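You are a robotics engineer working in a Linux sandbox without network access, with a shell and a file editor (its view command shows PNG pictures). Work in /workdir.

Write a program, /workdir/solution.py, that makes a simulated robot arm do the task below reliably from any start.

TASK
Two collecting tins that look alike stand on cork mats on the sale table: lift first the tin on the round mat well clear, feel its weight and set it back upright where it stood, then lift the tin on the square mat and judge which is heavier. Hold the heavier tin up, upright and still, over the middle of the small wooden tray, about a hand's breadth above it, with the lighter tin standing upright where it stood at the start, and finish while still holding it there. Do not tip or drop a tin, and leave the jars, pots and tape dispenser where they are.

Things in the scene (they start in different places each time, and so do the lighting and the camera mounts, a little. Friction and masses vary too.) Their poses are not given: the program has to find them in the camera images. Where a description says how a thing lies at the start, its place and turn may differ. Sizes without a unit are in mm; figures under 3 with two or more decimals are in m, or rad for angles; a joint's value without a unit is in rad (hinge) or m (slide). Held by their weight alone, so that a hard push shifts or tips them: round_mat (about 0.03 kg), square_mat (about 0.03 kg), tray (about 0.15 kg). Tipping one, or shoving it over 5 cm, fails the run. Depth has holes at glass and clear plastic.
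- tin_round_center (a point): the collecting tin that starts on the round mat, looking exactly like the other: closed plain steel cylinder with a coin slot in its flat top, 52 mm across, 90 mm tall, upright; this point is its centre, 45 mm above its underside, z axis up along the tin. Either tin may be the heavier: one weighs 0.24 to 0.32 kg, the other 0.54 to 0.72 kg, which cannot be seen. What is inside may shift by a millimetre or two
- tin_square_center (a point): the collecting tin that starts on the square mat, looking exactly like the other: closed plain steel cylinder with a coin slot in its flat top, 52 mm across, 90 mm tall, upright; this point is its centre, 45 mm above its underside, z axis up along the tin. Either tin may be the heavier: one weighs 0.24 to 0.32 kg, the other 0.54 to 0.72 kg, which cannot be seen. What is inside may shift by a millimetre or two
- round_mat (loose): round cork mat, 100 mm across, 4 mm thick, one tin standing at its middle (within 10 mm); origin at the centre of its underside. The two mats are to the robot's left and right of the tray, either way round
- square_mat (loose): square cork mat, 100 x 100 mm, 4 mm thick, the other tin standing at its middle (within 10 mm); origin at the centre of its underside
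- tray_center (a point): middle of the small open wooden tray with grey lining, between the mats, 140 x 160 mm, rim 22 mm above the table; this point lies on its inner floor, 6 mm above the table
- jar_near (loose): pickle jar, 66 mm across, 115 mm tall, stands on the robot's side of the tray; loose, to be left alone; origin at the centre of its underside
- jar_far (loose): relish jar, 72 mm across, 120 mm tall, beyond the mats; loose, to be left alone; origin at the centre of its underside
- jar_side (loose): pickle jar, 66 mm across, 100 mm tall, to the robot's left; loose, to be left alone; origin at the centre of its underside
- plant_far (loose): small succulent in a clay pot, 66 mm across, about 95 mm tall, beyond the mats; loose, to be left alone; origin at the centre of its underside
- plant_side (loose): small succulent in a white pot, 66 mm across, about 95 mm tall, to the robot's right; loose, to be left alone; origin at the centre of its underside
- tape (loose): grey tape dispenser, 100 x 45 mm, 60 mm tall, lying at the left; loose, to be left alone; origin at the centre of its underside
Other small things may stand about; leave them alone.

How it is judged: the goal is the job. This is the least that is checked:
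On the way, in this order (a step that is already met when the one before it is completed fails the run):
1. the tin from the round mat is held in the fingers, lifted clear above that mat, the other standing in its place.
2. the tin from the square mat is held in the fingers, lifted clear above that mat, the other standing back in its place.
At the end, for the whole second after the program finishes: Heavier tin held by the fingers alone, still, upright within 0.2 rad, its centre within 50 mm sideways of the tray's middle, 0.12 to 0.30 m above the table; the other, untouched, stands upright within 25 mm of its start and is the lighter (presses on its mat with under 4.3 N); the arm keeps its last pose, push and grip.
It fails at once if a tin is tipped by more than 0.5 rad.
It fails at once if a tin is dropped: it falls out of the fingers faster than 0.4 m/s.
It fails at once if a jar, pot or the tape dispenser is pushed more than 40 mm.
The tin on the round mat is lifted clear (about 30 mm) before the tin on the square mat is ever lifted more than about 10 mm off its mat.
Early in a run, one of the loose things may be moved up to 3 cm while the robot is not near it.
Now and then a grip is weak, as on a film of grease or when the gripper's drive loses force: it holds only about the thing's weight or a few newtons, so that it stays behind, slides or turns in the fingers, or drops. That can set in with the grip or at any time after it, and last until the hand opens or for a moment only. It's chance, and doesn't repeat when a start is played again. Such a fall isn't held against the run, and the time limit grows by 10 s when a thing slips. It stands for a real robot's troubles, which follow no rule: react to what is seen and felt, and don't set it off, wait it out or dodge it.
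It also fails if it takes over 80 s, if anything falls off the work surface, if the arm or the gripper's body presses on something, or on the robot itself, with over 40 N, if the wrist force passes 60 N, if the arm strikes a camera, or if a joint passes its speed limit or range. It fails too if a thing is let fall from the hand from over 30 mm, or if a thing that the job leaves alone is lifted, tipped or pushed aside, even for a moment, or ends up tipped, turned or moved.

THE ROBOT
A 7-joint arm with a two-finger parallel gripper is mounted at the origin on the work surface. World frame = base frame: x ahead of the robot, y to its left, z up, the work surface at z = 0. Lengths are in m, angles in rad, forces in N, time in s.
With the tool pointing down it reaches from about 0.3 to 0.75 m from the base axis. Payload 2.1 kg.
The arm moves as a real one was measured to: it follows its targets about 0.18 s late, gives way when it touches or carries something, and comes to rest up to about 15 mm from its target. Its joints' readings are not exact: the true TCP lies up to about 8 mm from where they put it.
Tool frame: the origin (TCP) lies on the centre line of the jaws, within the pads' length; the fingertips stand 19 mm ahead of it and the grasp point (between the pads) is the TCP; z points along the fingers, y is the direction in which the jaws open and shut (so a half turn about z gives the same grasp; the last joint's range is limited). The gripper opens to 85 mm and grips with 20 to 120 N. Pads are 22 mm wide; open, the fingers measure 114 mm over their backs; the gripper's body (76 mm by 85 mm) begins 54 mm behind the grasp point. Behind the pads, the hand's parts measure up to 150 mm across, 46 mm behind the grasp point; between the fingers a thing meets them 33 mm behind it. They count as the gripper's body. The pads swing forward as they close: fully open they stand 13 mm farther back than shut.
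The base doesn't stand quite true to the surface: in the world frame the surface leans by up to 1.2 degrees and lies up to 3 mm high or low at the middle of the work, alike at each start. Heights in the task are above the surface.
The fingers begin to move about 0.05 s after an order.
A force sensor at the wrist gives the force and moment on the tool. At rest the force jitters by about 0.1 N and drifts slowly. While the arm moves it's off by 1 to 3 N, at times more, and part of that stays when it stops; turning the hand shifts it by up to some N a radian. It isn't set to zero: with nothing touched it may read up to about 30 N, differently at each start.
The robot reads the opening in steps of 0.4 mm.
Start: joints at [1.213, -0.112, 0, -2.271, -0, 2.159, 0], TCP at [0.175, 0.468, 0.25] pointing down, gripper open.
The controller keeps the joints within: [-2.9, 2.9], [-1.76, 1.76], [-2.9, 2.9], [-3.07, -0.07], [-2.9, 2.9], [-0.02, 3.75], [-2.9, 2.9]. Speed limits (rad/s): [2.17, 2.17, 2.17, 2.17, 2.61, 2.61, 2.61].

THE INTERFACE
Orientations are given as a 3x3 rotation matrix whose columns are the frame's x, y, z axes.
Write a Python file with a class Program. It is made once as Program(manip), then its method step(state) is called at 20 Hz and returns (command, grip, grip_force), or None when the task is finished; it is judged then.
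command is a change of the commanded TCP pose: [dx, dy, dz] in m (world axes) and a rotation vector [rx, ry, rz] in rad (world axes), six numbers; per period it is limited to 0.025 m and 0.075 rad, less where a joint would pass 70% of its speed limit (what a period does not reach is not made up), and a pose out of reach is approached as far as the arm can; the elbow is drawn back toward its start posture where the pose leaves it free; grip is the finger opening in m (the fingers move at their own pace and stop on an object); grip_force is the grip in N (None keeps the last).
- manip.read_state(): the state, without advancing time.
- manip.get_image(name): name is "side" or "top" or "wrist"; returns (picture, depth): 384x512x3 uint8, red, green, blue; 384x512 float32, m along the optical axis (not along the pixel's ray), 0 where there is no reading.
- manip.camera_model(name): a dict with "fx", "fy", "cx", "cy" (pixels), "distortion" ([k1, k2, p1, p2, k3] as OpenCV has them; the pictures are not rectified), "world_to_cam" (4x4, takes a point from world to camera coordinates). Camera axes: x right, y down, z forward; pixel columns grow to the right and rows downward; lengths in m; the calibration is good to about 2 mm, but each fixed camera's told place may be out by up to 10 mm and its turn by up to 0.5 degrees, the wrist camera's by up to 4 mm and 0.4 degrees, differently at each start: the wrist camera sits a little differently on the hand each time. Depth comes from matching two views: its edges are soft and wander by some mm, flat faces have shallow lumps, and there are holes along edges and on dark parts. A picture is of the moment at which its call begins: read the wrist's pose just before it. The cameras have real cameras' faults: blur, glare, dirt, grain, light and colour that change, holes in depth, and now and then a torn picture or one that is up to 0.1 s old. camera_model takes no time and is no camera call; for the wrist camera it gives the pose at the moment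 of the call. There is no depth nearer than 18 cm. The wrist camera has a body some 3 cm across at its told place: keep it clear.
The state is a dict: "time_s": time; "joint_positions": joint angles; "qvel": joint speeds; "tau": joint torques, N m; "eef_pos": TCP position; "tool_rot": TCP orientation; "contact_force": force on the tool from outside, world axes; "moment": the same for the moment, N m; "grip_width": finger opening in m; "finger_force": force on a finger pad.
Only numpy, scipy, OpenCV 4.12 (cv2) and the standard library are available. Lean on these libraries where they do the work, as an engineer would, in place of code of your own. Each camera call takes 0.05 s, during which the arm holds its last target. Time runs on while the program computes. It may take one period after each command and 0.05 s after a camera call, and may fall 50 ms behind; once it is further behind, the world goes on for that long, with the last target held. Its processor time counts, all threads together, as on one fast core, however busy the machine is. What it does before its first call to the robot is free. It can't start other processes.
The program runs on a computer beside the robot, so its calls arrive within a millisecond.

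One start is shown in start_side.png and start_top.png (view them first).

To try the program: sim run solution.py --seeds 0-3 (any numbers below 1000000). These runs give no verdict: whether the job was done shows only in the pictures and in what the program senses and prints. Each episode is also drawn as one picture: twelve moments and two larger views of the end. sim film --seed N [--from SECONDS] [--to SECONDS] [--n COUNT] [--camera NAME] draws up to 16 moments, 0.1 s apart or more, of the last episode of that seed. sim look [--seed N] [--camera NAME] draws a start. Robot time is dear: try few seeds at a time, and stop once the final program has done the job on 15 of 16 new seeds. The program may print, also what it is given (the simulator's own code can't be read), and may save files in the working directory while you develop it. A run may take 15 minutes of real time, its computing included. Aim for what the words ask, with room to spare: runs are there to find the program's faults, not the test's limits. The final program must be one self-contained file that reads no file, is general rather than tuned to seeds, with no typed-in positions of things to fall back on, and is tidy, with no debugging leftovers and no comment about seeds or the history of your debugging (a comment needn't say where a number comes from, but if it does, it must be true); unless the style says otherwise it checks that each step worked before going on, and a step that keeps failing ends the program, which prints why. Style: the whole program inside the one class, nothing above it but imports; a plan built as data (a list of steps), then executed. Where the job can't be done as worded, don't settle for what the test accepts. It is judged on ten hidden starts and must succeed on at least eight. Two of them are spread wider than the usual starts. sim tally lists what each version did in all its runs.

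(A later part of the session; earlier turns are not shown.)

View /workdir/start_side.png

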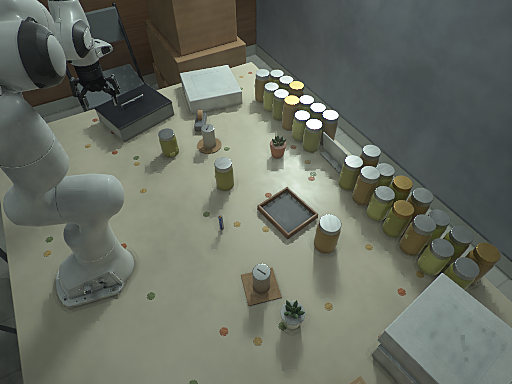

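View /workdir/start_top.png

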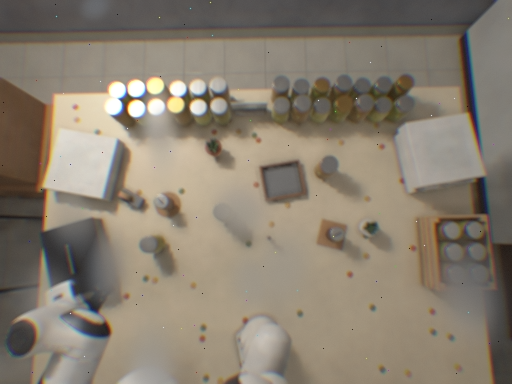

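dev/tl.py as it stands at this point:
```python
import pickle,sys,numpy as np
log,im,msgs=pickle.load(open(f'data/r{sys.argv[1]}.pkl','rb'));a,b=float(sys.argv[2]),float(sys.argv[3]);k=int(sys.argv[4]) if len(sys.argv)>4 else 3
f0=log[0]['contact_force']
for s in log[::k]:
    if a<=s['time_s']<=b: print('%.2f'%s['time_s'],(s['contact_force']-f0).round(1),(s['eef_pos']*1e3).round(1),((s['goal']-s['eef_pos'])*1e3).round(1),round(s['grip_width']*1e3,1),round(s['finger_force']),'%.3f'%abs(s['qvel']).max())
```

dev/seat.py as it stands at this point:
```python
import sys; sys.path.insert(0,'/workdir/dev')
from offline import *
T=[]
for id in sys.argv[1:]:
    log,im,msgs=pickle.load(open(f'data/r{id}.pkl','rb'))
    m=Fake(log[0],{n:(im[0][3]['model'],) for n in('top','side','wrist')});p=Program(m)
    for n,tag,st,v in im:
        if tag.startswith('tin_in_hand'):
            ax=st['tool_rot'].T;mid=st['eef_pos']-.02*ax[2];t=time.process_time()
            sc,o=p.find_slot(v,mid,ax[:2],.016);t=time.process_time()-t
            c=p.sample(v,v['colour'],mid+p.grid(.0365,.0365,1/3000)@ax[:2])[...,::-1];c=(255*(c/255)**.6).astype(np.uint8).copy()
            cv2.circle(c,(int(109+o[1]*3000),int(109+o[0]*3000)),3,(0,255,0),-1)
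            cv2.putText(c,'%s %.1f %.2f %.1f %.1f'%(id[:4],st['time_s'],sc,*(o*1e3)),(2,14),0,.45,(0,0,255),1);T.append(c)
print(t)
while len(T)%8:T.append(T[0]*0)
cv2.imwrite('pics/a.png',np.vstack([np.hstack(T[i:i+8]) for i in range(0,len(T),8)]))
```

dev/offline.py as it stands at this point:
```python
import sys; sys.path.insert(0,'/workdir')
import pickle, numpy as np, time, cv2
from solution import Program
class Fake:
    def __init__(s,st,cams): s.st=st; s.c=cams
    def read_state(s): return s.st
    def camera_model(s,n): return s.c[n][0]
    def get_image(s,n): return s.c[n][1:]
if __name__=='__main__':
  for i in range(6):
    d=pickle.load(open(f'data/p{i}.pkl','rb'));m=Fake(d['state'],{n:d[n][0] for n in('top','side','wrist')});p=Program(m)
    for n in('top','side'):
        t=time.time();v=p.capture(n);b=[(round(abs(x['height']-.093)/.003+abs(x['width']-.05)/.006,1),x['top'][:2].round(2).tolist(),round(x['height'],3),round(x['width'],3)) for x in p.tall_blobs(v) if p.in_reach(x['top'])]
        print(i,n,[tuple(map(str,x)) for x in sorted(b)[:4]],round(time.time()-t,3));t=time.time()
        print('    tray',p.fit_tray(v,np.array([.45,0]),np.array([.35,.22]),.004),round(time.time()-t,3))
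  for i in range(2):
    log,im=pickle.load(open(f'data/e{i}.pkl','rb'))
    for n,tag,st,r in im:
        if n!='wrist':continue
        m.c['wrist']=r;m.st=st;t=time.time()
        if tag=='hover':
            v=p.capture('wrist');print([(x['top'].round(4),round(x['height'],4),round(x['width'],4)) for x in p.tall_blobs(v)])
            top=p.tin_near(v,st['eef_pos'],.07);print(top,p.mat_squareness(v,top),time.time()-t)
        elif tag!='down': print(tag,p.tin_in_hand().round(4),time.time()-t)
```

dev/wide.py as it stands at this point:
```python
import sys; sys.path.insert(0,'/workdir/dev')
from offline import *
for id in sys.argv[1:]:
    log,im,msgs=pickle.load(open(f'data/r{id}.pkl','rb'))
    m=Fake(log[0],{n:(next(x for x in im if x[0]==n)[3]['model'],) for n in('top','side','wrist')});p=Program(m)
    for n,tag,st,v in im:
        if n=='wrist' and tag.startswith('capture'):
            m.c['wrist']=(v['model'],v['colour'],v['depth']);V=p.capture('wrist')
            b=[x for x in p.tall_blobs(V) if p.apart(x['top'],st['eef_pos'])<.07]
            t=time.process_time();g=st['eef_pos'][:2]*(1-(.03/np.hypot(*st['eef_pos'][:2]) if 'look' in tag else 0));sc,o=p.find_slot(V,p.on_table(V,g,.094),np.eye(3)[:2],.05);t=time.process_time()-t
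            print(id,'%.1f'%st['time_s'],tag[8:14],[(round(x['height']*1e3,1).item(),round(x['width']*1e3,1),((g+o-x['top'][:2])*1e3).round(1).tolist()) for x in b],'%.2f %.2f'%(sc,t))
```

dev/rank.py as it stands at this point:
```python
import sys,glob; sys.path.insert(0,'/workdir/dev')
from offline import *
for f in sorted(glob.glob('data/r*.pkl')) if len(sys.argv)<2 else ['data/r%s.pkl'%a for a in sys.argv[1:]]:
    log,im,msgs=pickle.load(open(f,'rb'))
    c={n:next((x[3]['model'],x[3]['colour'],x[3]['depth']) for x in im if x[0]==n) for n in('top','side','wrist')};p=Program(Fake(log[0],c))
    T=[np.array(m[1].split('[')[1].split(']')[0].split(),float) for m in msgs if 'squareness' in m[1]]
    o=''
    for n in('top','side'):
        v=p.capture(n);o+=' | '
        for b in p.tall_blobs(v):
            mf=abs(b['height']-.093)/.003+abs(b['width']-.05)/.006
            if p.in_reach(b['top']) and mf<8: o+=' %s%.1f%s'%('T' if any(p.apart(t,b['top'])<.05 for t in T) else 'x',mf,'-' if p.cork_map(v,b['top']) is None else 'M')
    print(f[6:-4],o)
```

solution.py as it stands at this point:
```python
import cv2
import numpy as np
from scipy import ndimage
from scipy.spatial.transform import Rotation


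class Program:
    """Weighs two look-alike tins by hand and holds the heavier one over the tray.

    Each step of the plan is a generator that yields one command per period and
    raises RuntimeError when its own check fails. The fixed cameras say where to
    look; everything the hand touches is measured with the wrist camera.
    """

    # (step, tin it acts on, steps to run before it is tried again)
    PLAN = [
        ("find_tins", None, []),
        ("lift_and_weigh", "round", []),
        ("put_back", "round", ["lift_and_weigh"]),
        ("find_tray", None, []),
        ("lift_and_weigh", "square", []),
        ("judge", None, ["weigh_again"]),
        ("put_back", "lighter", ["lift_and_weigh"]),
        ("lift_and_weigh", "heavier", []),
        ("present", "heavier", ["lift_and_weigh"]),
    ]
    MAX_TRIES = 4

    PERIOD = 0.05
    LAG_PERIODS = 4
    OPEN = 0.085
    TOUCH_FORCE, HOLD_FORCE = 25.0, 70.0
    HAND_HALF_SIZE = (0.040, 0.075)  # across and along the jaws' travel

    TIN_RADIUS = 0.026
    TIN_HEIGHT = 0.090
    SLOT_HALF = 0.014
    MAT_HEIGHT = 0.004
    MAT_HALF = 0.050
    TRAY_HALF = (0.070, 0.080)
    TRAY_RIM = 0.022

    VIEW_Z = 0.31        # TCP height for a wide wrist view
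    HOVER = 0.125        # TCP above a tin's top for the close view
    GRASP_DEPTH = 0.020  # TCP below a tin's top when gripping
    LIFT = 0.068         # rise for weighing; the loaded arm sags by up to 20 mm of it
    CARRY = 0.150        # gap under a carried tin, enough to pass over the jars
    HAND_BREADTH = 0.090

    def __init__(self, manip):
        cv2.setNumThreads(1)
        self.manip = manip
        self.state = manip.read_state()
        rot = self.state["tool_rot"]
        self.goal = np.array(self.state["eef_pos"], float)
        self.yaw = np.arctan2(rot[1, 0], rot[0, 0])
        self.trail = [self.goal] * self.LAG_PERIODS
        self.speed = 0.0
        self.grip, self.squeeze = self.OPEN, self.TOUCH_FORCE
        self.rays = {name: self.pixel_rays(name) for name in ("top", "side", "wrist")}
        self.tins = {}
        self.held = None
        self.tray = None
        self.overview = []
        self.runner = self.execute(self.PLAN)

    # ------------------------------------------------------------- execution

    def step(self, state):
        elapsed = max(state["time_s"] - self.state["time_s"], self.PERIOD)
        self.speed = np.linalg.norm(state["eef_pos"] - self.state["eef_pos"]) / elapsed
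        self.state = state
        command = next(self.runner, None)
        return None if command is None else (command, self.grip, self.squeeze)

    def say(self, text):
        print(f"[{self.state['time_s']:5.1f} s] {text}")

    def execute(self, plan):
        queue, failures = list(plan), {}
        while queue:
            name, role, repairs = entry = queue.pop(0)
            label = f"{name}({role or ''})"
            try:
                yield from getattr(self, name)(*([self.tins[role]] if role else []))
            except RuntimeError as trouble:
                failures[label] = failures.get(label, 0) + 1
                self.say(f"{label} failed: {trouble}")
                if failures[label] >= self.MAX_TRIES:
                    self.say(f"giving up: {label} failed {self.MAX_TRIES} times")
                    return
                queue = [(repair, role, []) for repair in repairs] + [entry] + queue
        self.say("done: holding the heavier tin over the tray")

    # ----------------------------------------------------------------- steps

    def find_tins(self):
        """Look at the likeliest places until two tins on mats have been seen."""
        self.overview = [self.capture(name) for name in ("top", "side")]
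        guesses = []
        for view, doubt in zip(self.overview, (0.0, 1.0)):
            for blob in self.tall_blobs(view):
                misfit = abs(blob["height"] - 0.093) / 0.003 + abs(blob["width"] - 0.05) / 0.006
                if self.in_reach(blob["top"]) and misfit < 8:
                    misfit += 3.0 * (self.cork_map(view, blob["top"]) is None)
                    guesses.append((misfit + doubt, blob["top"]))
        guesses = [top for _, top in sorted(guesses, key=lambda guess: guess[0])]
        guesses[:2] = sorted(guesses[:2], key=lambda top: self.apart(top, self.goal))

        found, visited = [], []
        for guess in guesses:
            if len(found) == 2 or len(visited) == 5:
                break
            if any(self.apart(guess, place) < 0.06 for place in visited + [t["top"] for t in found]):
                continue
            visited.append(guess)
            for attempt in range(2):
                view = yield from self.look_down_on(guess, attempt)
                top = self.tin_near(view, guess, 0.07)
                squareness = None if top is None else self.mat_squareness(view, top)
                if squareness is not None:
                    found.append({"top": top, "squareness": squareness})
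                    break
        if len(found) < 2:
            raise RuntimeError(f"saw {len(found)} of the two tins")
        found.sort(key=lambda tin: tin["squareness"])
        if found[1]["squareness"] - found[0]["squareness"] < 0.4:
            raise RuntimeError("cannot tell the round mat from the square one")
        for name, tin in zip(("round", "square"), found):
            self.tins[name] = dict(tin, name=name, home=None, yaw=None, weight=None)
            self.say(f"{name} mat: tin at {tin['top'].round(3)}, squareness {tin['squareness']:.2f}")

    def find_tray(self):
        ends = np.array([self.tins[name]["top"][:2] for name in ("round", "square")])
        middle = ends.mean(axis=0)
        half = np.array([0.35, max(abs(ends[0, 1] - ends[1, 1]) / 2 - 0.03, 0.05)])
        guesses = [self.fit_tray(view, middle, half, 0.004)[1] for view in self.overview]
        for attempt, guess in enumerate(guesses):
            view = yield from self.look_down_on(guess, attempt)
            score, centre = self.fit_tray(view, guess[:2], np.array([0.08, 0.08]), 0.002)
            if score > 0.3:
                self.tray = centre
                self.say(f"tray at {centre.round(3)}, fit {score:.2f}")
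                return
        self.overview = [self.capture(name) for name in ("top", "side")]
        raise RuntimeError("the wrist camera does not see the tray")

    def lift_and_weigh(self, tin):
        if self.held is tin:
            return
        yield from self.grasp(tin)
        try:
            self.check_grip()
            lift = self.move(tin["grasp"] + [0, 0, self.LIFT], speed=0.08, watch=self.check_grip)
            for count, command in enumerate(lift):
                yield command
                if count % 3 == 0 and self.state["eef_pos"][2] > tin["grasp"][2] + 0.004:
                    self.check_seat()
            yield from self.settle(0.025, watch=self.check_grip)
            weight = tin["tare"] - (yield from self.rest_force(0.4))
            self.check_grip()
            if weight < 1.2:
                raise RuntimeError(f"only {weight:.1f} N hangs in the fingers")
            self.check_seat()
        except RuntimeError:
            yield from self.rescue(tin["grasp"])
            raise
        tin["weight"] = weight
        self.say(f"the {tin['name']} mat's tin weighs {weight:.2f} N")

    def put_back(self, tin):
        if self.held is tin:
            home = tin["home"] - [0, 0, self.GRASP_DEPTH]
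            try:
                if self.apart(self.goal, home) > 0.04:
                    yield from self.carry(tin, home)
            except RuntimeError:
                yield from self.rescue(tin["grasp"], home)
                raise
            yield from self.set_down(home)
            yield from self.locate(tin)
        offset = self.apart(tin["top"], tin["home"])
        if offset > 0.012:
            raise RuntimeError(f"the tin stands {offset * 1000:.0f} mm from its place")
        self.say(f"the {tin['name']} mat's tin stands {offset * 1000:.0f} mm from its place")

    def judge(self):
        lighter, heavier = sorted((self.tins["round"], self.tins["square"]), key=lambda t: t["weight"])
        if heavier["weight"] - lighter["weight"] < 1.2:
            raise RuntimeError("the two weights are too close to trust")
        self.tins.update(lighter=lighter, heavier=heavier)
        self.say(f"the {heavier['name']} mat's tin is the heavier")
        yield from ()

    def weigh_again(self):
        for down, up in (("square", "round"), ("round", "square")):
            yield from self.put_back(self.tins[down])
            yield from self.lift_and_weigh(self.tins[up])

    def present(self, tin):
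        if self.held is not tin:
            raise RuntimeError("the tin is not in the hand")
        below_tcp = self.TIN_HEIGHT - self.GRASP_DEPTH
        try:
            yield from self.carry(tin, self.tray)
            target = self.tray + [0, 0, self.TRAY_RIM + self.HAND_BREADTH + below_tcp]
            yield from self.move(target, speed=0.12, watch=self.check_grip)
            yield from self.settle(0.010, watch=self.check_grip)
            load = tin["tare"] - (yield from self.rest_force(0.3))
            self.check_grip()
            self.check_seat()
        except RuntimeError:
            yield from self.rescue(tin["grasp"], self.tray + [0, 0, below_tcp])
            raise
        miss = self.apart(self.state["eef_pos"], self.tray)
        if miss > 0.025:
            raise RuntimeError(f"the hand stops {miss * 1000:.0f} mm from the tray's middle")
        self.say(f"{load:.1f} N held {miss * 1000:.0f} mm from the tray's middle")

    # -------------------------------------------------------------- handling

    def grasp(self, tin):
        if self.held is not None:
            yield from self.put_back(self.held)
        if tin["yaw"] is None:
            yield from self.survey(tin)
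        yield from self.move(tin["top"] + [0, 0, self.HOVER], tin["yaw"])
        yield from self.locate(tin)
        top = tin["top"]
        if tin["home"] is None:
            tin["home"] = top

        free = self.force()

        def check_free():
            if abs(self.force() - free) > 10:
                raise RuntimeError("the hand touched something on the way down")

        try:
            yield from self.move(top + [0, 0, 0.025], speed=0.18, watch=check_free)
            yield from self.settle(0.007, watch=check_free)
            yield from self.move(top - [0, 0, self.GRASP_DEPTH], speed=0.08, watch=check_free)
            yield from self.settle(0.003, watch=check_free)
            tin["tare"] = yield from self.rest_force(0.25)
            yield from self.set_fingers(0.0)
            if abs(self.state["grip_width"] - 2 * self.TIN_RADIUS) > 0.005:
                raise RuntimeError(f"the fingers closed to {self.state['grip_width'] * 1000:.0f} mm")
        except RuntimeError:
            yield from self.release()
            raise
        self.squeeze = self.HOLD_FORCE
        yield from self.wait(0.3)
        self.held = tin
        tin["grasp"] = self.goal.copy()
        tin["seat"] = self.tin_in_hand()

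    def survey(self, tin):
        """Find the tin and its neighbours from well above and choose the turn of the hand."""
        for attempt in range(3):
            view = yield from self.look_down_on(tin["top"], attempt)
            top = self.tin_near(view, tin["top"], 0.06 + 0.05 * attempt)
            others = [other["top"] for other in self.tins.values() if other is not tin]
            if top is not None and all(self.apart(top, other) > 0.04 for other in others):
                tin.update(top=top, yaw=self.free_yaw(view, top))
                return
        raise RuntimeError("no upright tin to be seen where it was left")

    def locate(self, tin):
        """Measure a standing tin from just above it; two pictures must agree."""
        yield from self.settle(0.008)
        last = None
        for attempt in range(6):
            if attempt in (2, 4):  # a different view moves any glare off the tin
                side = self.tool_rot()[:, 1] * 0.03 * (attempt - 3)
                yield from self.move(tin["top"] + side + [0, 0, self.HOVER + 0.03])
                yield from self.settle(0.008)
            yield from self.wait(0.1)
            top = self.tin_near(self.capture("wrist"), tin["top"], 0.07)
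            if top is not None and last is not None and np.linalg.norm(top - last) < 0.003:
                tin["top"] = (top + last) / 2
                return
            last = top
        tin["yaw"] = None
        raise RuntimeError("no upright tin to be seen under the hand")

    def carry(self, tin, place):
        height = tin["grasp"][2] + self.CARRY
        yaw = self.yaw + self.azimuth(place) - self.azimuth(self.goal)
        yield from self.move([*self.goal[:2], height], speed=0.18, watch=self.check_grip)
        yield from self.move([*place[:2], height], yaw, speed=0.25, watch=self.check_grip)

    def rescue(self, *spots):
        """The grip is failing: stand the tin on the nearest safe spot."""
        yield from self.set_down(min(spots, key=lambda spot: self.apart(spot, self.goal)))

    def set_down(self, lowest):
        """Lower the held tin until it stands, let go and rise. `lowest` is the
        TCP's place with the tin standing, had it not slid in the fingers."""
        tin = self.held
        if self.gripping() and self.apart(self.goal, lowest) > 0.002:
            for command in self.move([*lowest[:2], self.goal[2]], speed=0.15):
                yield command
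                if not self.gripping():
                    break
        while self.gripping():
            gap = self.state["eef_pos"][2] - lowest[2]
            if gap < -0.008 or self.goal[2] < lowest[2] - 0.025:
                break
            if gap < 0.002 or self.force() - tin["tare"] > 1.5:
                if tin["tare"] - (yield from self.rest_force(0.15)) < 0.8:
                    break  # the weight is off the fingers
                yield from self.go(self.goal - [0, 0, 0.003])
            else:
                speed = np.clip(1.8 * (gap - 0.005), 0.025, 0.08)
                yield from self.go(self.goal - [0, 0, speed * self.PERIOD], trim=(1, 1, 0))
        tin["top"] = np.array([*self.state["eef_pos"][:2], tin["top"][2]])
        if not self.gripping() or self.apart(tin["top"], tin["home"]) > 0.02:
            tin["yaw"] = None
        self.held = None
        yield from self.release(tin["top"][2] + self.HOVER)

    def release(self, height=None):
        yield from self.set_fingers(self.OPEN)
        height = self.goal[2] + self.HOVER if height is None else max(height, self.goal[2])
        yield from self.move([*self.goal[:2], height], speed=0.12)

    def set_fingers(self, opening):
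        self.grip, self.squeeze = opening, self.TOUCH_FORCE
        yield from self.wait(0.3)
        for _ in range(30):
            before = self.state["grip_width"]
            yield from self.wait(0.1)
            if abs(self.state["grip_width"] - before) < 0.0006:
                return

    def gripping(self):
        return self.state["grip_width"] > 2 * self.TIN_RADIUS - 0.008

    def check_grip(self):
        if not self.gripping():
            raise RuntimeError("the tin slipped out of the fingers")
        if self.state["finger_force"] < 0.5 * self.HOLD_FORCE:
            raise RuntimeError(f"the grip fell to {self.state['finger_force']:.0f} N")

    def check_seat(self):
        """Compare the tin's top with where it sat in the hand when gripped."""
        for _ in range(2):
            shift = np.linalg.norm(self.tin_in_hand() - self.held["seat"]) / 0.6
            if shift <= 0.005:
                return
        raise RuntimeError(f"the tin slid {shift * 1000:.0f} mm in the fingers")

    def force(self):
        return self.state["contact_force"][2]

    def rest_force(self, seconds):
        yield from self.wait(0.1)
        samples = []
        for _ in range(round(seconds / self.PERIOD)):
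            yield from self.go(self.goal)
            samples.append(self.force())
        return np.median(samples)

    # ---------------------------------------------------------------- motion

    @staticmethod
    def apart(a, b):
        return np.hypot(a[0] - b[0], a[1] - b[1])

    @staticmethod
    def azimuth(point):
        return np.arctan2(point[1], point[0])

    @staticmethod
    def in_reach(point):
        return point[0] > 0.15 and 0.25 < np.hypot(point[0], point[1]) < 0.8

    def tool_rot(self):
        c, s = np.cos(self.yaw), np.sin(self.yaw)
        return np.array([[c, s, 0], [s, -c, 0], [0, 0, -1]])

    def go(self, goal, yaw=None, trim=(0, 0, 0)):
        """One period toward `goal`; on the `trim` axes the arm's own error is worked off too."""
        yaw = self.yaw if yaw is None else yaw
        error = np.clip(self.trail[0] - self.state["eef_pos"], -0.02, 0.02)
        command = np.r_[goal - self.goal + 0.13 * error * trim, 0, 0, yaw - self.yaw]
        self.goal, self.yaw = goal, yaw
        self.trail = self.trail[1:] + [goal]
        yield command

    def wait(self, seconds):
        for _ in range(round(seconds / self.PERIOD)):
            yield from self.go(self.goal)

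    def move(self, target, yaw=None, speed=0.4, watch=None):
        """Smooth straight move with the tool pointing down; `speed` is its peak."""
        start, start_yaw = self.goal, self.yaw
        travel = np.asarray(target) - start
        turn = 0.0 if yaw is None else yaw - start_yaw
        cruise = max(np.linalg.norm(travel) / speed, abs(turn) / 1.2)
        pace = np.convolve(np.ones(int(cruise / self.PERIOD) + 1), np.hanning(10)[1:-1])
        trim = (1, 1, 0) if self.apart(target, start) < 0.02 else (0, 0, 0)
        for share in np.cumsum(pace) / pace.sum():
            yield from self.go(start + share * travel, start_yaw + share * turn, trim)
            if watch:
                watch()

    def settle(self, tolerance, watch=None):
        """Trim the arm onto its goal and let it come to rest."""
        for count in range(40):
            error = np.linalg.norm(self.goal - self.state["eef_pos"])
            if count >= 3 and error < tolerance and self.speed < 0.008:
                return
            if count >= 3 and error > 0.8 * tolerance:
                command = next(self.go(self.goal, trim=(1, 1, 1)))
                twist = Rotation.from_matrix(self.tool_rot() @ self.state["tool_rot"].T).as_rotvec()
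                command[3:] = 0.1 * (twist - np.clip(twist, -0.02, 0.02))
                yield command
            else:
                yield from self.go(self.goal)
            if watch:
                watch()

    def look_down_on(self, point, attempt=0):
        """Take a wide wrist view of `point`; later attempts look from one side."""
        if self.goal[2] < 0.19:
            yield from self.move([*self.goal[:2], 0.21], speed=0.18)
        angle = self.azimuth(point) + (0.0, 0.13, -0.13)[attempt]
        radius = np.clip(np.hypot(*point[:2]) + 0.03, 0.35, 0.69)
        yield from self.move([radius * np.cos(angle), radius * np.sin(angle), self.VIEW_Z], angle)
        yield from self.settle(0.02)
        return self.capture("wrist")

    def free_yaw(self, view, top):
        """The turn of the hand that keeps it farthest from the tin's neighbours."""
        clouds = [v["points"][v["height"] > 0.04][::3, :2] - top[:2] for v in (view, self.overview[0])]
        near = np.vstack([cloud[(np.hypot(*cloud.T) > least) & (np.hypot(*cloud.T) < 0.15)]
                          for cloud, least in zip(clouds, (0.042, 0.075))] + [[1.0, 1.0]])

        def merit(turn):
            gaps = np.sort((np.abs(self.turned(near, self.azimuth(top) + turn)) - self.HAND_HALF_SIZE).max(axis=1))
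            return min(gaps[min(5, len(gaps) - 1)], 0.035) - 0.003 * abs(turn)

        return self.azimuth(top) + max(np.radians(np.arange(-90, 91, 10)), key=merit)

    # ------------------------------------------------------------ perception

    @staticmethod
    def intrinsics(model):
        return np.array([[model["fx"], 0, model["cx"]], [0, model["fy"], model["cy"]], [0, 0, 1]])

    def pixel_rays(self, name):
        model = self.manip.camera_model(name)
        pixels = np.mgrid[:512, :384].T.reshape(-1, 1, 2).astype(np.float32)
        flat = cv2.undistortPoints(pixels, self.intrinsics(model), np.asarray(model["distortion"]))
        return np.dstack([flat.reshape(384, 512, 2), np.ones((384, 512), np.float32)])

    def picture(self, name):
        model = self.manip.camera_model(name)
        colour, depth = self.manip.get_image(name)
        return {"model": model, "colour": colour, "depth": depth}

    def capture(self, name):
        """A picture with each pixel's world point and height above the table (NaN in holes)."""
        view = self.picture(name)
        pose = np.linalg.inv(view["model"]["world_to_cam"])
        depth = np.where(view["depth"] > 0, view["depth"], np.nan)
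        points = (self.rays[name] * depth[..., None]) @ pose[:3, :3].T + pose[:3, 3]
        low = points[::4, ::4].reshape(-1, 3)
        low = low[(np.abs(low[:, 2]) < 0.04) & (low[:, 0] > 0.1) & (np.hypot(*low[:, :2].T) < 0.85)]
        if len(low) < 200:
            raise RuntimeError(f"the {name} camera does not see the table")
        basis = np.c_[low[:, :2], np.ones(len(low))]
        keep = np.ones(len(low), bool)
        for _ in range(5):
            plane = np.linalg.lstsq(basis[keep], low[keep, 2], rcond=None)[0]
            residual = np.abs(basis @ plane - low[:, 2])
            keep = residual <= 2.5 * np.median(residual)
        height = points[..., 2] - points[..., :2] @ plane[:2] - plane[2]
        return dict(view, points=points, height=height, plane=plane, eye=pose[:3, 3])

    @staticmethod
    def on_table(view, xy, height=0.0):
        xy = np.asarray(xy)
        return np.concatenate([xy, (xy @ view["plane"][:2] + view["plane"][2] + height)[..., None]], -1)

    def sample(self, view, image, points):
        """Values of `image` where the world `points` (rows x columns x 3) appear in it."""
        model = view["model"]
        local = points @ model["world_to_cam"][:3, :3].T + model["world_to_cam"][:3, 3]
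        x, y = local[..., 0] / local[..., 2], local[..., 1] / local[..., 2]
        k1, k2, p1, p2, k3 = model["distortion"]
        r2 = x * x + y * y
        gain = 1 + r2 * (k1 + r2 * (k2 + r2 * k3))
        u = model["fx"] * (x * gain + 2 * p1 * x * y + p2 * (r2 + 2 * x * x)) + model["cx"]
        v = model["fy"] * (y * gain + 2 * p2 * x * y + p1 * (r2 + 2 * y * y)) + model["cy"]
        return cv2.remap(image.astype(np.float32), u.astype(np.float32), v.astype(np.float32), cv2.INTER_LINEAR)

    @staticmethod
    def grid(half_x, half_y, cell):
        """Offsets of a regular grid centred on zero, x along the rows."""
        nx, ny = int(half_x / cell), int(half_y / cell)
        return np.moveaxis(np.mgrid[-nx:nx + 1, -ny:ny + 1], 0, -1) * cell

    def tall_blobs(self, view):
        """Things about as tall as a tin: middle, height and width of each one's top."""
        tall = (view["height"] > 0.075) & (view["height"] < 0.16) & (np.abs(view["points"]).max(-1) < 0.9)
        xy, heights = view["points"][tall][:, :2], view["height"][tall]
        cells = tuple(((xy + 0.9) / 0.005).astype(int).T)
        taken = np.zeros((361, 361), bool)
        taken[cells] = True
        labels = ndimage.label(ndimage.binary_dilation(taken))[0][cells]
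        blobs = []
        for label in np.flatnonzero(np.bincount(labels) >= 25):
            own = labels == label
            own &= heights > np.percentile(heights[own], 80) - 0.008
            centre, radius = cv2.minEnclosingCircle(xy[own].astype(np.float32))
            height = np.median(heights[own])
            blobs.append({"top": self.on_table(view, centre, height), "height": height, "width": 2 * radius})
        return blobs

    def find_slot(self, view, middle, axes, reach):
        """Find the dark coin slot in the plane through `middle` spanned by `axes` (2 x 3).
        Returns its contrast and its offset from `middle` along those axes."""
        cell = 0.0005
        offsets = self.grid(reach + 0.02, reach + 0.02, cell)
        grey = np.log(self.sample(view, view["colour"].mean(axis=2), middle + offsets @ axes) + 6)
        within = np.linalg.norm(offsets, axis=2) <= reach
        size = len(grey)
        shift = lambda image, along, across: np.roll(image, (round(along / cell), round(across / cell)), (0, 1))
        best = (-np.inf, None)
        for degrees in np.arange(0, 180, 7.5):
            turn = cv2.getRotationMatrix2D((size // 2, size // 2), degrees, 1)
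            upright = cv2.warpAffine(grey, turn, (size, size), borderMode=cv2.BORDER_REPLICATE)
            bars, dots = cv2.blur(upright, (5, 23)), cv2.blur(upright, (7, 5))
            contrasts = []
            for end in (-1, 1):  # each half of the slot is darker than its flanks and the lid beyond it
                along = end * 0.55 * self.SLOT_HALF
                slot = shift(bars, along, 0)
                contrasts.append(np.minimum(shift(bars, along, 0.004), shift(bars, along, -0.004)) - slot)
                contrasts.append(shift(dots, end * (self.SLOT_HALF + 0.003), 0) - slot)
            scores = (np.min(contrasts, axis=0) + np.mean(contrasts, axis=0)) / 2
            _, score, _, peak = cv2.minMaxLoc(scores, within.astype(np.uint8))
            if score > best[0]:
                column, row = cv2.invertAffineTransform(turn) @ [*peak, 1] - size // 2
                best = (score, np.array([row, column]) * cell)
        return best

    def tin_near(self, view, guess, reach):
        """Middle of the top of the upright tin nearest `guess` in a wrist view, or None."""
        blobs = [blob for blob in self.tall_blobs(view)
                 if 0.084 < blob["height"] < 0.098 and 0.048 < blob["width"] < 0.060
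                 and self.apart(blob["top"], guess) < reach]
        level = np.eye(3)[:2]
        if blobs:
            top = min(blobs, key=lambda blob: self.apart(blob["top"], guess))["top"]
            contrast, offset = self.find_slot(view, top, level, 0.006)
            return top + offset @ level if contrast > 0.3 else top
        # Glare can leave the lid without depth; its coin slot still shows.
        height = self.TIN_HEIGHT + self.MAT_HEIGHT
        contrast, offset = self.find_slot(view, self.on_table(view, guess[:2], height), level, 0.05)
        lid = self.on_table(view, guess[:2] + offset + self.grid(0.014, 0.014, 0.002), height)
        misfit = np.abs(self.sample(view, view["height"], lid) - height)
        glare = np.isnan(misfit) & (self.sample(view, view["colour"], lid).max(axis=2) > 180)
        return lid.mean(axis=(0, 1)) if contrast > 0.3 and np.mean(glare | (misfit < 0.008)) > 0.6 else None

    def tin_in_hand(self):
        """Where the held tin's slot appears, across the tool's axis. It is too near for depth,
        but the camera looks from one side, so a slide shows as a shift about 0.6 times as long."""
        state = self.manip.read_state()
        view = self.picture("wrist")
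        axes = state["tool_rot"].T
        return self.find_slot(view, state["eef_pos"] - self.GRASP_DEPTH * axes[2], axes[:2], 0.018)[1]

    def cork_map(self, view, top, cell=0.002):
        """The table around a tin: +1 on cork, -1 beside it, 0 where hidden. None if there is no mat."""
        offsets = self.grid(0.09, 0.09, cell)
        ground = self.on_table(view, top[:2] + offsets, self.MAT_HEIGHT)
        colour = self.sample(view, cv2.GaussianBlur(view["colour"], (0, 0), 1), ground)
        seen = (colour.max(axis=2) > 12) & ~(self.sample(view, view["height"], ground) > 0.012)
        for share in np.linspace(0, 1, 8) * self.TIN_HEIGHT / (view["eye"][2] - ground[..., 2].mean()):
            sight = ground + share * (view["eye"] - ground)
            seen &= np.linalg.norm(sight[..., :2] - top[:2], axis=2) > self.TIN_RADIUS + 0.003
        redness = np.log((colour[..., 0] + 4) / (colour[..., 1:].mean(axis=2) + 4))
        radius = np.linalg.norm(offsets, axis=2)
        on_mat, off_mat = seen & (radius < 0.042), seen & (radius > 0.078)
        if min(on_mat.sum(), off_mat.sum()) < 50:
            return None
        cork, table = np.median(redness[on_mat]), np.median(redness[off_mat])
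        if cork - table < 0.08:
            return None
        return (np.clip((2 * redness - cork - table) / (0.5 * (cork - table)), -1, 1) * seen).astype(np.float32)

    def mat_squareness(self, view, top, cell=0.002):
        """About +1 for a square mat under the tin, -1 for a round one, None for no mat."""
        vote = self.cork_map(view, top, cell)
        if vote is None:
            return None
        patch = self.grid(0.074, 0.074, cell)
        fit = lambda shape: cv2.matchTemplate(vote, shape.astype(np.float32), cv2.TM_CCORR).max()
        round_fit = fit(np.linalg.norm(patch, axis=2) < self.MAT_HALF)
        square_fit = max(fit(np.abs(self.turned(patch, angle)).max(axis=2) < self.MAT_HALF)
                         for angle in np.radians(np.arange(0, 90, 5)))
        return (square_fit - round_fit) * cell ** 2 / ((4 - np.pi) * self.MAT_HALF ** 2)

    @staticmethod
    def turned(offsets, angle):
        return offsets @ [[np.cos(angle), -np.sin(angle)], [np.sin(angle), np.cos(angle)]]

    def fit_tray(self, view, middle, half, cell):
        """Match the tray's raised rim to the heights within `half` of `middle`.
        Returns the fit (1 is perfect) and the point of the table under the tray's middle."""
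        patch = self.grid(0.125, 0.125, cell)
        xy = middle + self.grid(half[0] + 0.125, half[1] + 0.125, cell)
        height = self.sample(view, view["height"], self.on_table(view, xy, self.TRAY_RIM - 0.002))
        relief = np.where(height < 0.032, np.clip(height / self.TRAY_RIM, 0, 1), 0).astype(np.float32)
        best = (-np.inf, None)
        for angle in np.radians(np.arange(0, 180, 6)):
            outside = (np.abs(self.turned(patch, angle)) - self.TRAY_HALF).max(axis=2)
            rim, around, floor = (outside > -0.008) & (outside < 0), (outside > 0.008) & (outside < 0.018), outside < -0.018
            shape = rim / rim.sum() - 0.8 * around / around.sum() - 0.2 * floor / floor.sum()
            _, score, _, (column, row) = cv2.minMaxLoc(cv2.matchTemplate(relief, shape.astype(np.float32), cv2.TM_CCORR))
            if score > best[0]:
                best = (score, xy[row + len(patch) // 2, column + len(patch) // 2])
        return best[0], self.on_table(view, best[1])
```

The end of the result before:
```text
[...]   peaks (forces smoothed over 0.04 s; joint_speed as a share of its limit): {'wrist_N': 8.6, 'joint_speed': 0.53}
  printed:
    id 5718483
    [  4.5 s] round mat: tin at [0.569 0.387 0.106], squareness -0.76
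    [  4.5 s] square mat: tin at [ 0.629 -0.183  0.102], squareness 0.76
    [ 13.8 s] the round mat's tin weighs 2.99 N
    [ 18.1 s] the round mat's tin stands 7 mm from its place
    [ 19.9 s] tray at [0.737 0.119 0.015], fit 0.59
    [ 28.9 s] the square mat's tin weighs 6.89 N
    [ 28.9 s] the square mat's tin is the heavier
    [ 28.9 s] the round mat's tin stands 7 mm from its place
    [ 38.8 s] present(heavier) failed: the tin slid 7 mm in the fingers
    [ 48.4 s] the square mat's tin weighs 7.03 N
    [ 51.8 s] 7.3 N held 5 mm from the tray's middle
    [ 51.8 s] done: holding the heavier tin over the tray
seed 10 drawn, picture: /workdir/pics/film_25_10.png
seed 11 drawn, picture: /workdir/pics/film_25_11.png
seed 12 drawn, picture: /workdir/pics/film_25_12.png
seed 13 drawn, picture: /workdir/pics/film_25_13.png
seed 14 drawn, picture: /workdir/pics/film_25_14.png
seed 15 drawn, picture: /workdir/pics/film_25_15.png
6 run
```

```bash
cd /workdir; python3 dev/tl.py 5718483 28.8 38 3; python3 dev/seat.py 5718483
```

View /workdir/pics/a.png

View /workdir/pics/film_25_15.png

```text
28.82 [ 0.5 -3.  -6.6] [ 623.7 -178.8  133.8] [ 1.8 -0.6 14.9] 50.5 74 0.006
29.02 [ 0.5 -3.  -6.7] [ 623.7 -178.8  133.7] [ 1.8 -0.6 15.1] 50.5 74 0.005
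29.17 [ 0.6 -3.2 -6.9] [ 623.6 -178.8  133.8] [ 1.8 -0.6 22.5] 50.5 74 0.008
29.32 [ 0.3 -3.  -8.2] [ 622.9 -178.6  136.9] [ 2.6 -0.9 40.5] 50.5 74 0.111
29.47 [ 0.4 -3.4 -7.6] [ 621.4 -178.   151.6] [ 4.1 -1.5 50.3] 50.5 74 0.294
29.62 [ 0.5 -3.2 -6.6] [ 621.8 -177.8  177.7] [ 3.6 -1.6 45.3] 50.5 74 0.372
29.77 [ 0.2 -3.1 -5.6] [ 622.9 -178.   203.8] [ 2.5 -1.4 26.6] 50.5 74 0.277
29.92 [ 0.4 -2.9 -5.2] [ 623.4 -178.4  217.4] [ 2.6  0.6 13.2] 50.5 74 0.085
30.07 [ 0.1 -4.2 -6.7] [ 623.5 -177.2  218.4] [ 9.  16.6 12.2] 50.5 74 0.050
30.22 [-0.5 -5.5 -6.8] [ 626.3 -165.3  218.1] [18.5 37.4 12.6] 50.5 74 0.173
30.37 [-0.1 -4.3 -6.3] [ 635.1 -136.1  218. ] [22.6 42.7 12.6] 50.5 74 0.226
30.52 [ 0.7 -2.9 -6.9] [647.5 -97.4 218.3] [23.1 38.3 12.3] 50.5 74 0.279
30.67 [ 0.5 -3.3 -6.4] [659.6 -59.9 218.5] [23.9 35.3 12.2] 50.5 74 0.274
30.82 [ 0.3 -3.2 -6.6] [671.2 -26.2 218.5] [25.1 35.9 12.1] 50.5 74 0.347
30.97 [ 0.6 -3.6 -6. ] [683.    6.4 218.5] [26.3 37.7 12.1] 50.5 74 0.430
31.12 [ 1.3 -2.6 -6.5] [694.9  39.6 218.6] [27.3 38.9 12. ] 50.5 74 0.522
31.27 [ 1.3 -2.1 -6.4] [706.8  73.2 218.8] [26.4 34.7 11.8] 50.5 74 0.622
31.42 [ 0.4 -1.3 -6.5] [717.6 103.6 218.5] [19.5 14.7 12.1] 50.5 74 0.559
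31.57 [ 1.3 -0.5 -6.6] [724.7 120.2 216.9] [12.5 -1.6 12.9] 50.5 74 0.309
31.72 [ 0.8 -2.  -6. ] [730.  121.3 215.7] [ 7.2 -2.7  5.6] 50.5 74 0.237
31.87 [ 1.6 -2.5 -5.3] [735.1 116.3 210.6] [ 2.1  2.4 -4.7] 50.5 74 0.149
32.02 [ 0.6 -2.6 -6.4] [736.  113.1 197.6] [ 1.2  5.5 -0.2] 50.5 74 0.144
32.17 [ 1.  -2.8 -7.4] [736.8 113.6 184.8] [ 0.4  5.1 11.8] 50.5 74 0.097
32.32 [ 1.1 -2.3 -7.2] [737.5 115.6 180.5] [-0.3  3.1 16.1] 50.5 74 0.043
32.47 [ 0.8 -2.3 -6.8] [739.2 116.7 183. ] [-2.   1.9 13.6] 50.5 74 0.064
32.62 [ 1.  -2.5 -6.4] [742.4 117.6 187.7] [-5.2  1.1  8.9] 50.5 74 0.065
32.77 [ 1.2 -2.2 -6.6] [744.3 118.2 191.3] [-7.1  0.5  5.3] 50.5 74 0.025
32.92 [ 1.  -2.2 -6.7] [744.6 118.5 194.2] [-7.4  0.1  2.5] 50.5 74 0.028
33.07 [ 0.8 -2.2 -6.1] [744.6 118.8 196.9] [-7.4 -0.2 -0.3] 50.5 74 0.022
33.22 [ 0.9 -2.1 -6.4] [744.6 118.6 198.1] [-7.4 -0.  -1.5] 50.5 74 0.023
33.37 [ 1.  -2.2 -6.6] [744.6 118.2 198.1] [-7.4  0.5 -1.4] 50.5 74 0.021
33.52 [ 1.  -2.1 -6.3] [744.6 117.8 198. ] [-7.5  0.8 -1.4] 50.5 74 0.020
33.77 [ 0.9 -2.1 -6.4] [744.6 117.8 197.9] [-7.4  0.8 -5.3] 50.5 74 0.012
33.92 [ 1.5 -2.3 -5.8] [743.9 117.9 196.8] [ -6.7   0.7 -16.2] 50.5 74 0.054
34.07 [ 0.7 -2.7 -6.1] [740.7 118.3 188.8] [ -3.5   0.4 -20.2] 50.5 74 0.185
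34.22 [ 0.7 -2.5 -6.6] [737.8 118.7 176.4] [ -0.6  -0.1 -19.8] 50.5 74 0.215
34.37 [ 0.8 -2.2 -6.3] [735.1 118.6 164.5] [  2.   -0.  -19.8] 50.5 74 0.178
34.52 [ 0.5 -2.6 -6.4] [733.6 118.2 153.5] [  3.5   0.4 -20.9] 50.5 74 0.154
34.67 [ 0.6 -2.8 -6. ] [733.4 117.9 142.2] [  3.8   0.8 -21.6] 50.5 74 0.138
34.82 [ 1.  -2.4 -6.1] [734.1 117.8 130.2] [  3.1   0.8 -21.5] 50.5 74 0.128
34.97 [ 1.  -2.  -6.3] [734.9 118.1 117.9] [  2.3   0.6 -19.1] 50.5 74 0.121
35.12 [ 0.8 -2.2 -6.6] [735.5 118.3 106.9] [  1.7   0.3 -14.7] 50.5 74 0.097
35.27 [ 0.6 -2.6 -7. ] [735.7 118.4  99.1] [  1.4   0.2 -11. ] 50.5 74 0.060
35.42 [ 0.9 -2.2 -6.6] [735.9 118.5  94.8] [  1.3   0.2 -10.4] 50.5 74 0.033
35.57 [ 1.1 -2.1 -6.3] [736.1 118.5  92.1] [  1.1   0.1 -11.5] 50.5 74 0.029
35.72 [ 0.8 -2.6 -4.2] [736.5 118.4  91.2] [  0.7   0.2 -11.9] 50.5 74 0.013
35.87 [ 0.5 -2.4 -4. ] [736.6 118.4  91.2] [  0.6   0.2 -11.9] 50.5 74 0.007
36.02 [ 0.2 -2.6 -2.5] [736.7 118.4  91.1] [  0.5   0.2 -17.3] 50.5 74 0.008
36.17 [-0.3 -2.6 -0.5] [737.  118.5  91. ] [  0.2   0.1 -20.9] 50.5 74 0.010
36.32 [-0.8 -2.9  1.5] [737.3 118.6  90.9] [ -0.1   0.1 -24.6] 50.5 74 0.010
36.47 [-1.2 -3.   2.6] [737.6 118.6  90.9] [ -0.4   0.  -25.8] 50.5 75 0.009
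36.62 [-1.1 -3.   2.8] [737.7 118.6  90.9] [ -0.5  -0.  -25.8] 50.5 75 0.004
36.77 [ 0.6 -2.5  0.5] [738.2 118.8  88.6] [ -1.   -0.2 -23.5] 63.7 0 0.076
36.92 [ 0.8 -2.3  0.4] [739.  119.1  86.1] [ -1.8  -0.5 -21. ] 83.8 0 0.020
37.07 [ 0.8 -2.3  0.4] [739.2 119.2  85.9] [ -2.   -0.5 -20.8] 84.9 0 0.004
37.22 [ 0.8 -2.4  0.5] [739.2 119.2  85.9] [ -2.1  -0.5 -19.9] 84.9 0 0.003
37.37 [ 0.8 -2.4  0.5] [739.3 119.1  85.9] [ -2.1  -0.5 -11. ] 84.9 0 0.002
37.52 [ 0.6 -2.2 -0.7] [740.2 119.2  88.5] [-3.  -0.5  3.3] 84.9 0 0.064
37.67 [ 1.4 -2.6  0. ] [742.8 119.4 100.9] [-5.6 -0.8  8.7] 84.9 0 0.165
37.82 [ 1.  -2.5  0.4] [742.8 119.4 120.4] [-5.6 -0.7  7.2] 84.9 0 0.209
37.97 [ 1.2 -2.5  0.4] [741.4 119.2 140.8] [-4.2 -0.6  4.5] 84.9 0 0.199
0.043222334999999834
```

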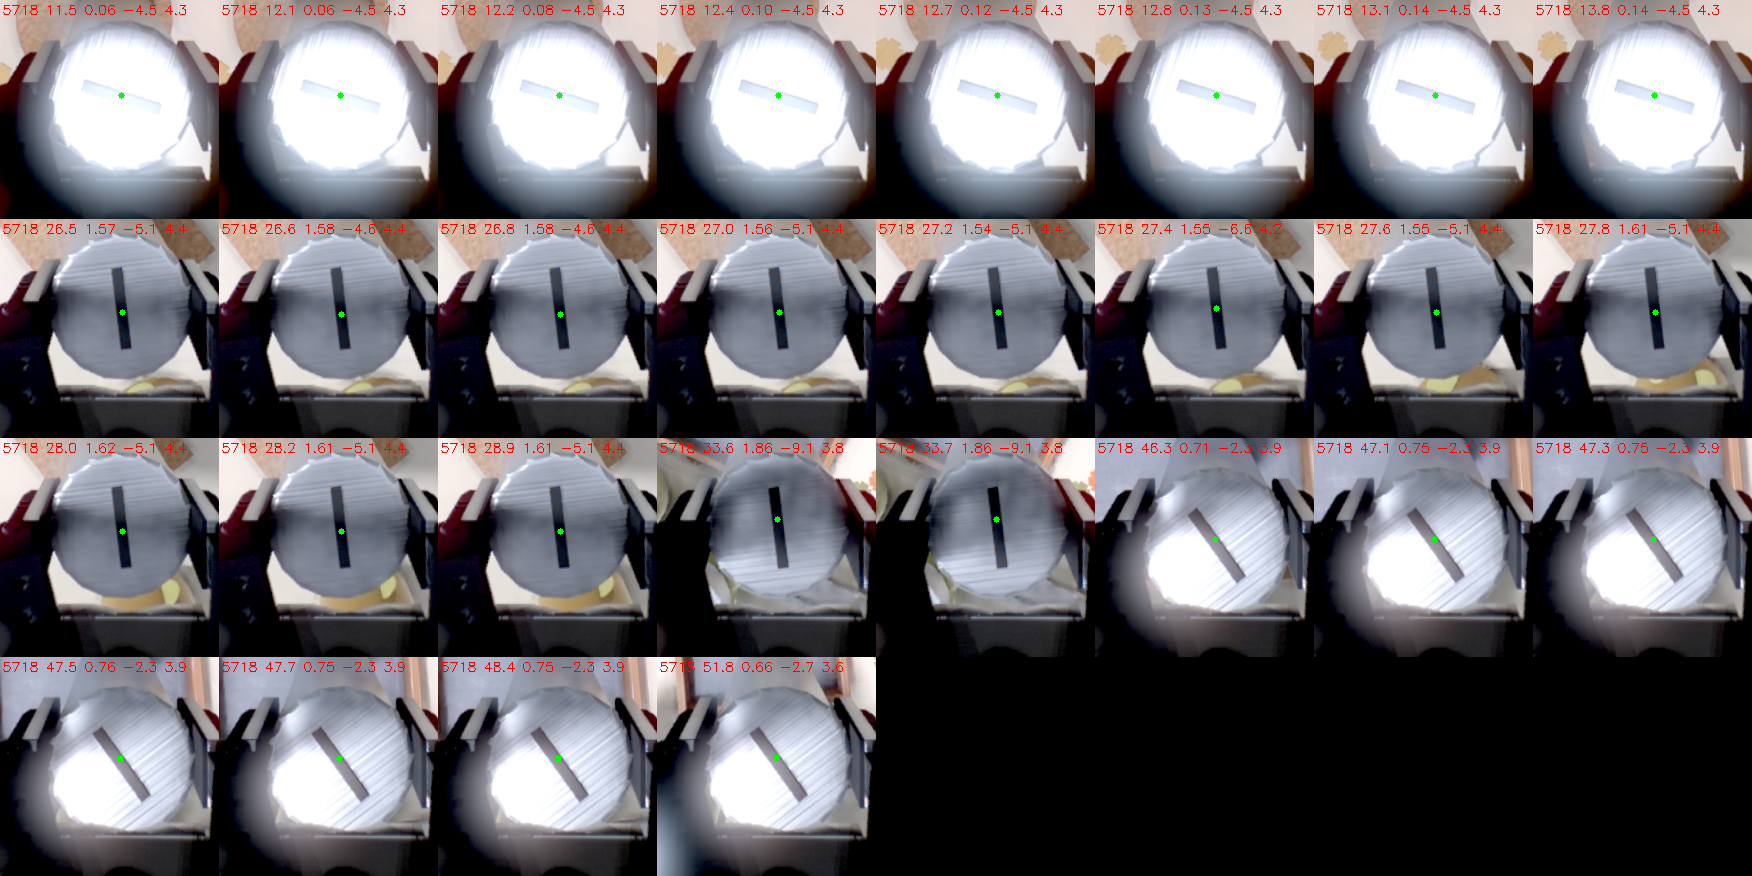

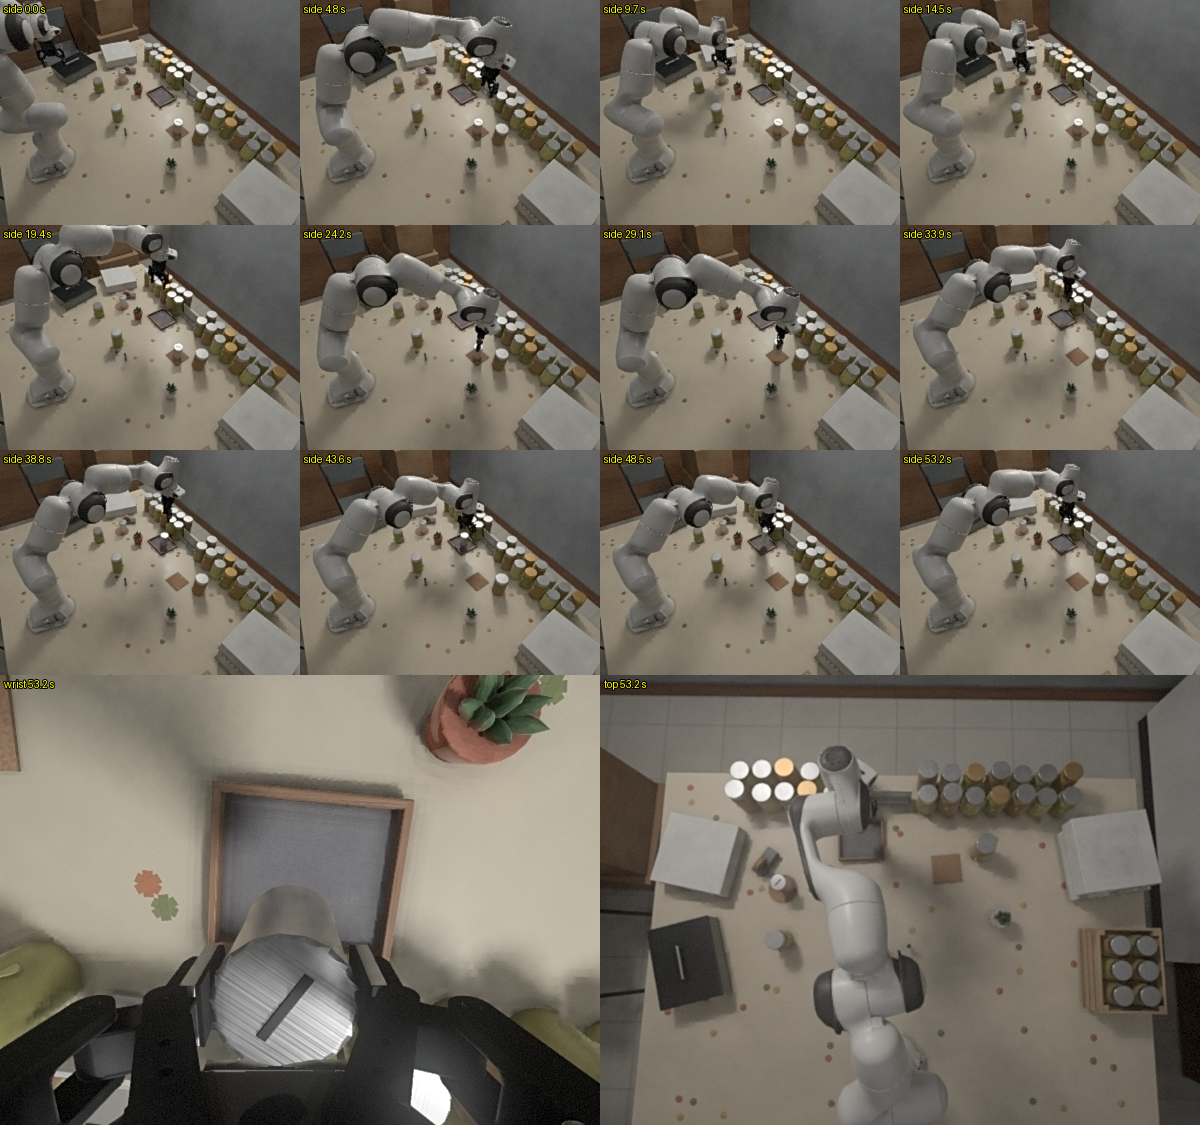

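```bash
cd /workdir; python3 - <<'E'
s=open('solution.py').read()
def between(a,b,new):
    global s
    i=s.index(a);j=s.index(b,i);s=s[:i]+new+s[j:]
def rep(a,b):
    global s
    assert a in s,a
    s=s.replace(a,b)
between('''            if score > best[0]:
                column, row''','''    def tin_near''','''            if score > best[0]:
                best = (score, peak, turn, upright)
        score, (column, row), turn, upright = best

        # Shading drags the peak along the slot, so take the middle of its dark stretch.
        rows = np.clip(row + np.arange(-42, 43), 0, size - 1)
        strip = cv2.blur(upright, (5, 3))[rows]
        darkness = np.minimum(strip[:, column - 8], strip[:, column + 8]) - strip[:, column]
        in_slot = darkness > 0.3 * np.median(darkness[22:-22])
        runs = ndimage.label(ndimage.binary_closing(in_slot, iterations=2))[0]
        if runs[42]:
            row = rows[runs == runs[42]].mean()
        column, row = cv2.invertAffineTransform(turn) @ [column, row, 1] - size // 2
        return score, np.array([row, column]) * cell

''')
rep('''        best = (-np.inf, None)
        for degrees''','''        best = (-np.inf,)
        for degrees''')
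between('''        """Where the held tin's slot''','''    def cork_map''','''        """Where the held tin's slot appears across the tool's axis, or None if glare hides it."""
        state = self.manip.read_state()
        view = self.picture("wrist")
        axes = state["tool_rot"].T
        contrast, offset = self.find_slot(view, state["eef_pos"] - self.GRASP_DEPTH * axes[2], axes[:2], 0.02)
        return offset if contrast > 0.15 else None

''')
between('''        """Compare the tin's top''','''        raise RuntimeError(f"the tin slid''','''        """Compare the slot with where it was when the tin was gripped. The lid is too near for
        depth, but the camera looks from one side, so a slide shows as a shift 0.6 times as long."""
        for _ in range(2):
            seat = None if self.held["seat"] is None else self.tin_in_hand()
            if seat is None:
                return
            shift = np.linalg.norm(seat - self.held["seat"]) / 0.6
            if shift <= 0.006:
                return
''')
rep('CARRY = 0.150        # gap under a carried tin, enough to pass over the jars','CARRY = 0.160        # rise for carrying, enough to pass over the jars despite the sag')
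rep('lowest[2] - 0.025:','lowest[2] - 0.04:')
rep('offset > 0.012','offset > 0.015')
between('''            if count >= 3 and error > 0.8''','''            if watch:
                watch()

    def look''','''            for command in self.go(self.goal, trim=count >= 3 and error > 0.8 * tolerance):
                if count >= 3:
                    twist = Rotation.from_matrix(self.tool_rot() @ self.state["tool_rot"].T).as_rotvec()
                    command[3:] = 0.1 * (twist - np.clip(twist, -0.03, 0.03))
                yield command
''')
rep('def move(self, target, yaw=None, speed=0.4,','def move(self, target, yaw=None, speed=0.36,')
open('solution.py','w').write(s)
E
cat > dev/seat2.py <<'E'
import sys,glob; sys.path.insert(0,'/workdir/dev')
from offline import *
for f in sorted(glob.glob('data/r*.pkl')) if len(sys.argv)<2 else ['data/r%s.pkl'%a for a in sys.argv[1:]]:
    log,im,msgs=pickle.load(open(f,'rb'))
    m=Fake(log[0],{n:(im[0][3]['model'],) for n in('top','side','wrist')});p=Program(m);o=[]
    for n,tag,st,v in im:
        if tag.startswith('tin_in_hand'):
            ax=st['tool_rot'].T;sc,q=p.find_slot(v,st['eef_pos']-.02*ax[2],ax[:2],.02)
            if 'grasp' in tag or ('<tin_in_hand' in tag and (not o or abs(st['eef_pos'][2]-.077)<.012)): o.append([q,0,sc])
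            else: o[-1][1]=max(o[-1][1],np.linalg.norm(q-o[-1][0])/.6);o[-1][2]=min(o[-1][2],sc)
    print(f[6:-4],['%.1f mm c%.2f'%(x[1]*1e3,x[2]) for x in o])
E
python3 dev/seat2.py; python3 dev/wide.py 5718483
```

```text
10984481 ['0.8 mm c0.86', '0.0 mm c0.77']
11541337 ['0.0 mm c1.24', '0.4 mm c0.52', '0.9 mm c0.93']
12300348 ['0.0 mm c1.28', '0.0 mm c1.29', '0.0 mm c1.00', '0.4 mm c0.83']
13247048 ['0.0 mm c1.44', '0.0 mm c1.13', '0.0 mm c0.76']
14242614 ['0.4 mm c1.13', '0.0 mm c1.65', '0.8 mm c1.08']
14290348 ['0.4 mm c1.23', '0.6 mm c0.85']
14878504 ['0.0 mm c1.56', '0.0 mm c1.80', '0.0 mm c1.30', '0.0 mm c1.20']
15317536 ['0.0 mm c0.58', '0.0 mm c0.84', '1.7 mm c0.56']
15377245 ['0.8 mm c1.90', '0.4 mm c0.42', '0.8 mm c1.39']
1776452 ['0.8 mm c0.85', '0.0 mm c0.57']
2141645 ['0.0 mm c1.40', '0.4 mm c1.12']
5234297 ['0.0 mm c0.97', '0.0 mm c0.90', '0.0 mm c0.59', '0.0 mm c0.60']
5718483 ['36.0 mm c0.12', '0.4 mm c1.54', '0.0 mm c0.66']
5794501 ['0.0 mm c0.95', '0.0 mm c0.90', '0.0 mm c0.57']
6010451 ['1.7 mm c1.30', '0.0 mm c1.38', '0.0 mm c1.28', '2.1 mm c1.27']
9355612 ['0.0 mm c1.15', '1.8 mm c1.32', '1.0 mm c1.11', '0.6 mm c1.42']
9946646 ['26.3 mm c0.63', '0.9 mm c0.63', '0.4 mm c0.67']
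5718483 2.0 look_d [(92.4, 52.3, [-0.4, -0.8])] 0.75 0.11
5718483 4.5 look_d [(92.3, 51.5, [-0.3, 0.5])] 1.03 0.10
5718483 7.0 look_d [(92.3, 52.3, [0.4, 0.2])] 0.75 0.09
5718483 8.0 locate [(92.4, 53.1, [-1.2, -0.7])] 0.69 0.10
5718483 8.1 locate [(92.3, 53.2, [-0.6, -1.1])] 0.69 0.13
5718483 18.0 locate [(92.3, 53.3, [-1.6, -0.1])] 0.61 0.11
5718483 18.1 locate [(92.3, 52.6, [-1.5, -0.2])] 0.60 0.11
5718483 19.9 look_d [] 0.24 0.11
5718483 21.5 look_d [(92.1, 51.4, [-0.5, 0.3])] 1.04 0.09
5718483 23.0 locate [(92.2, 52.5, [-0.7, -0.1])] 1.12 0.09
5718483 23.1 locate [(92.2, 53.0, [-1.1, 0.1])] 1.13 0.11
5718483 40.4 look_d [(93.2, 52.8, [-60.0, -47.1])] 0.38 0.13
5718483 42.2 locate [(93.2, 52.7, [-0.6, 0.0])] 0.67 0.11
5718483 42.3 locate [(93.2, 53.9, [-0.7, -1.1])] 0.68 0.11
```

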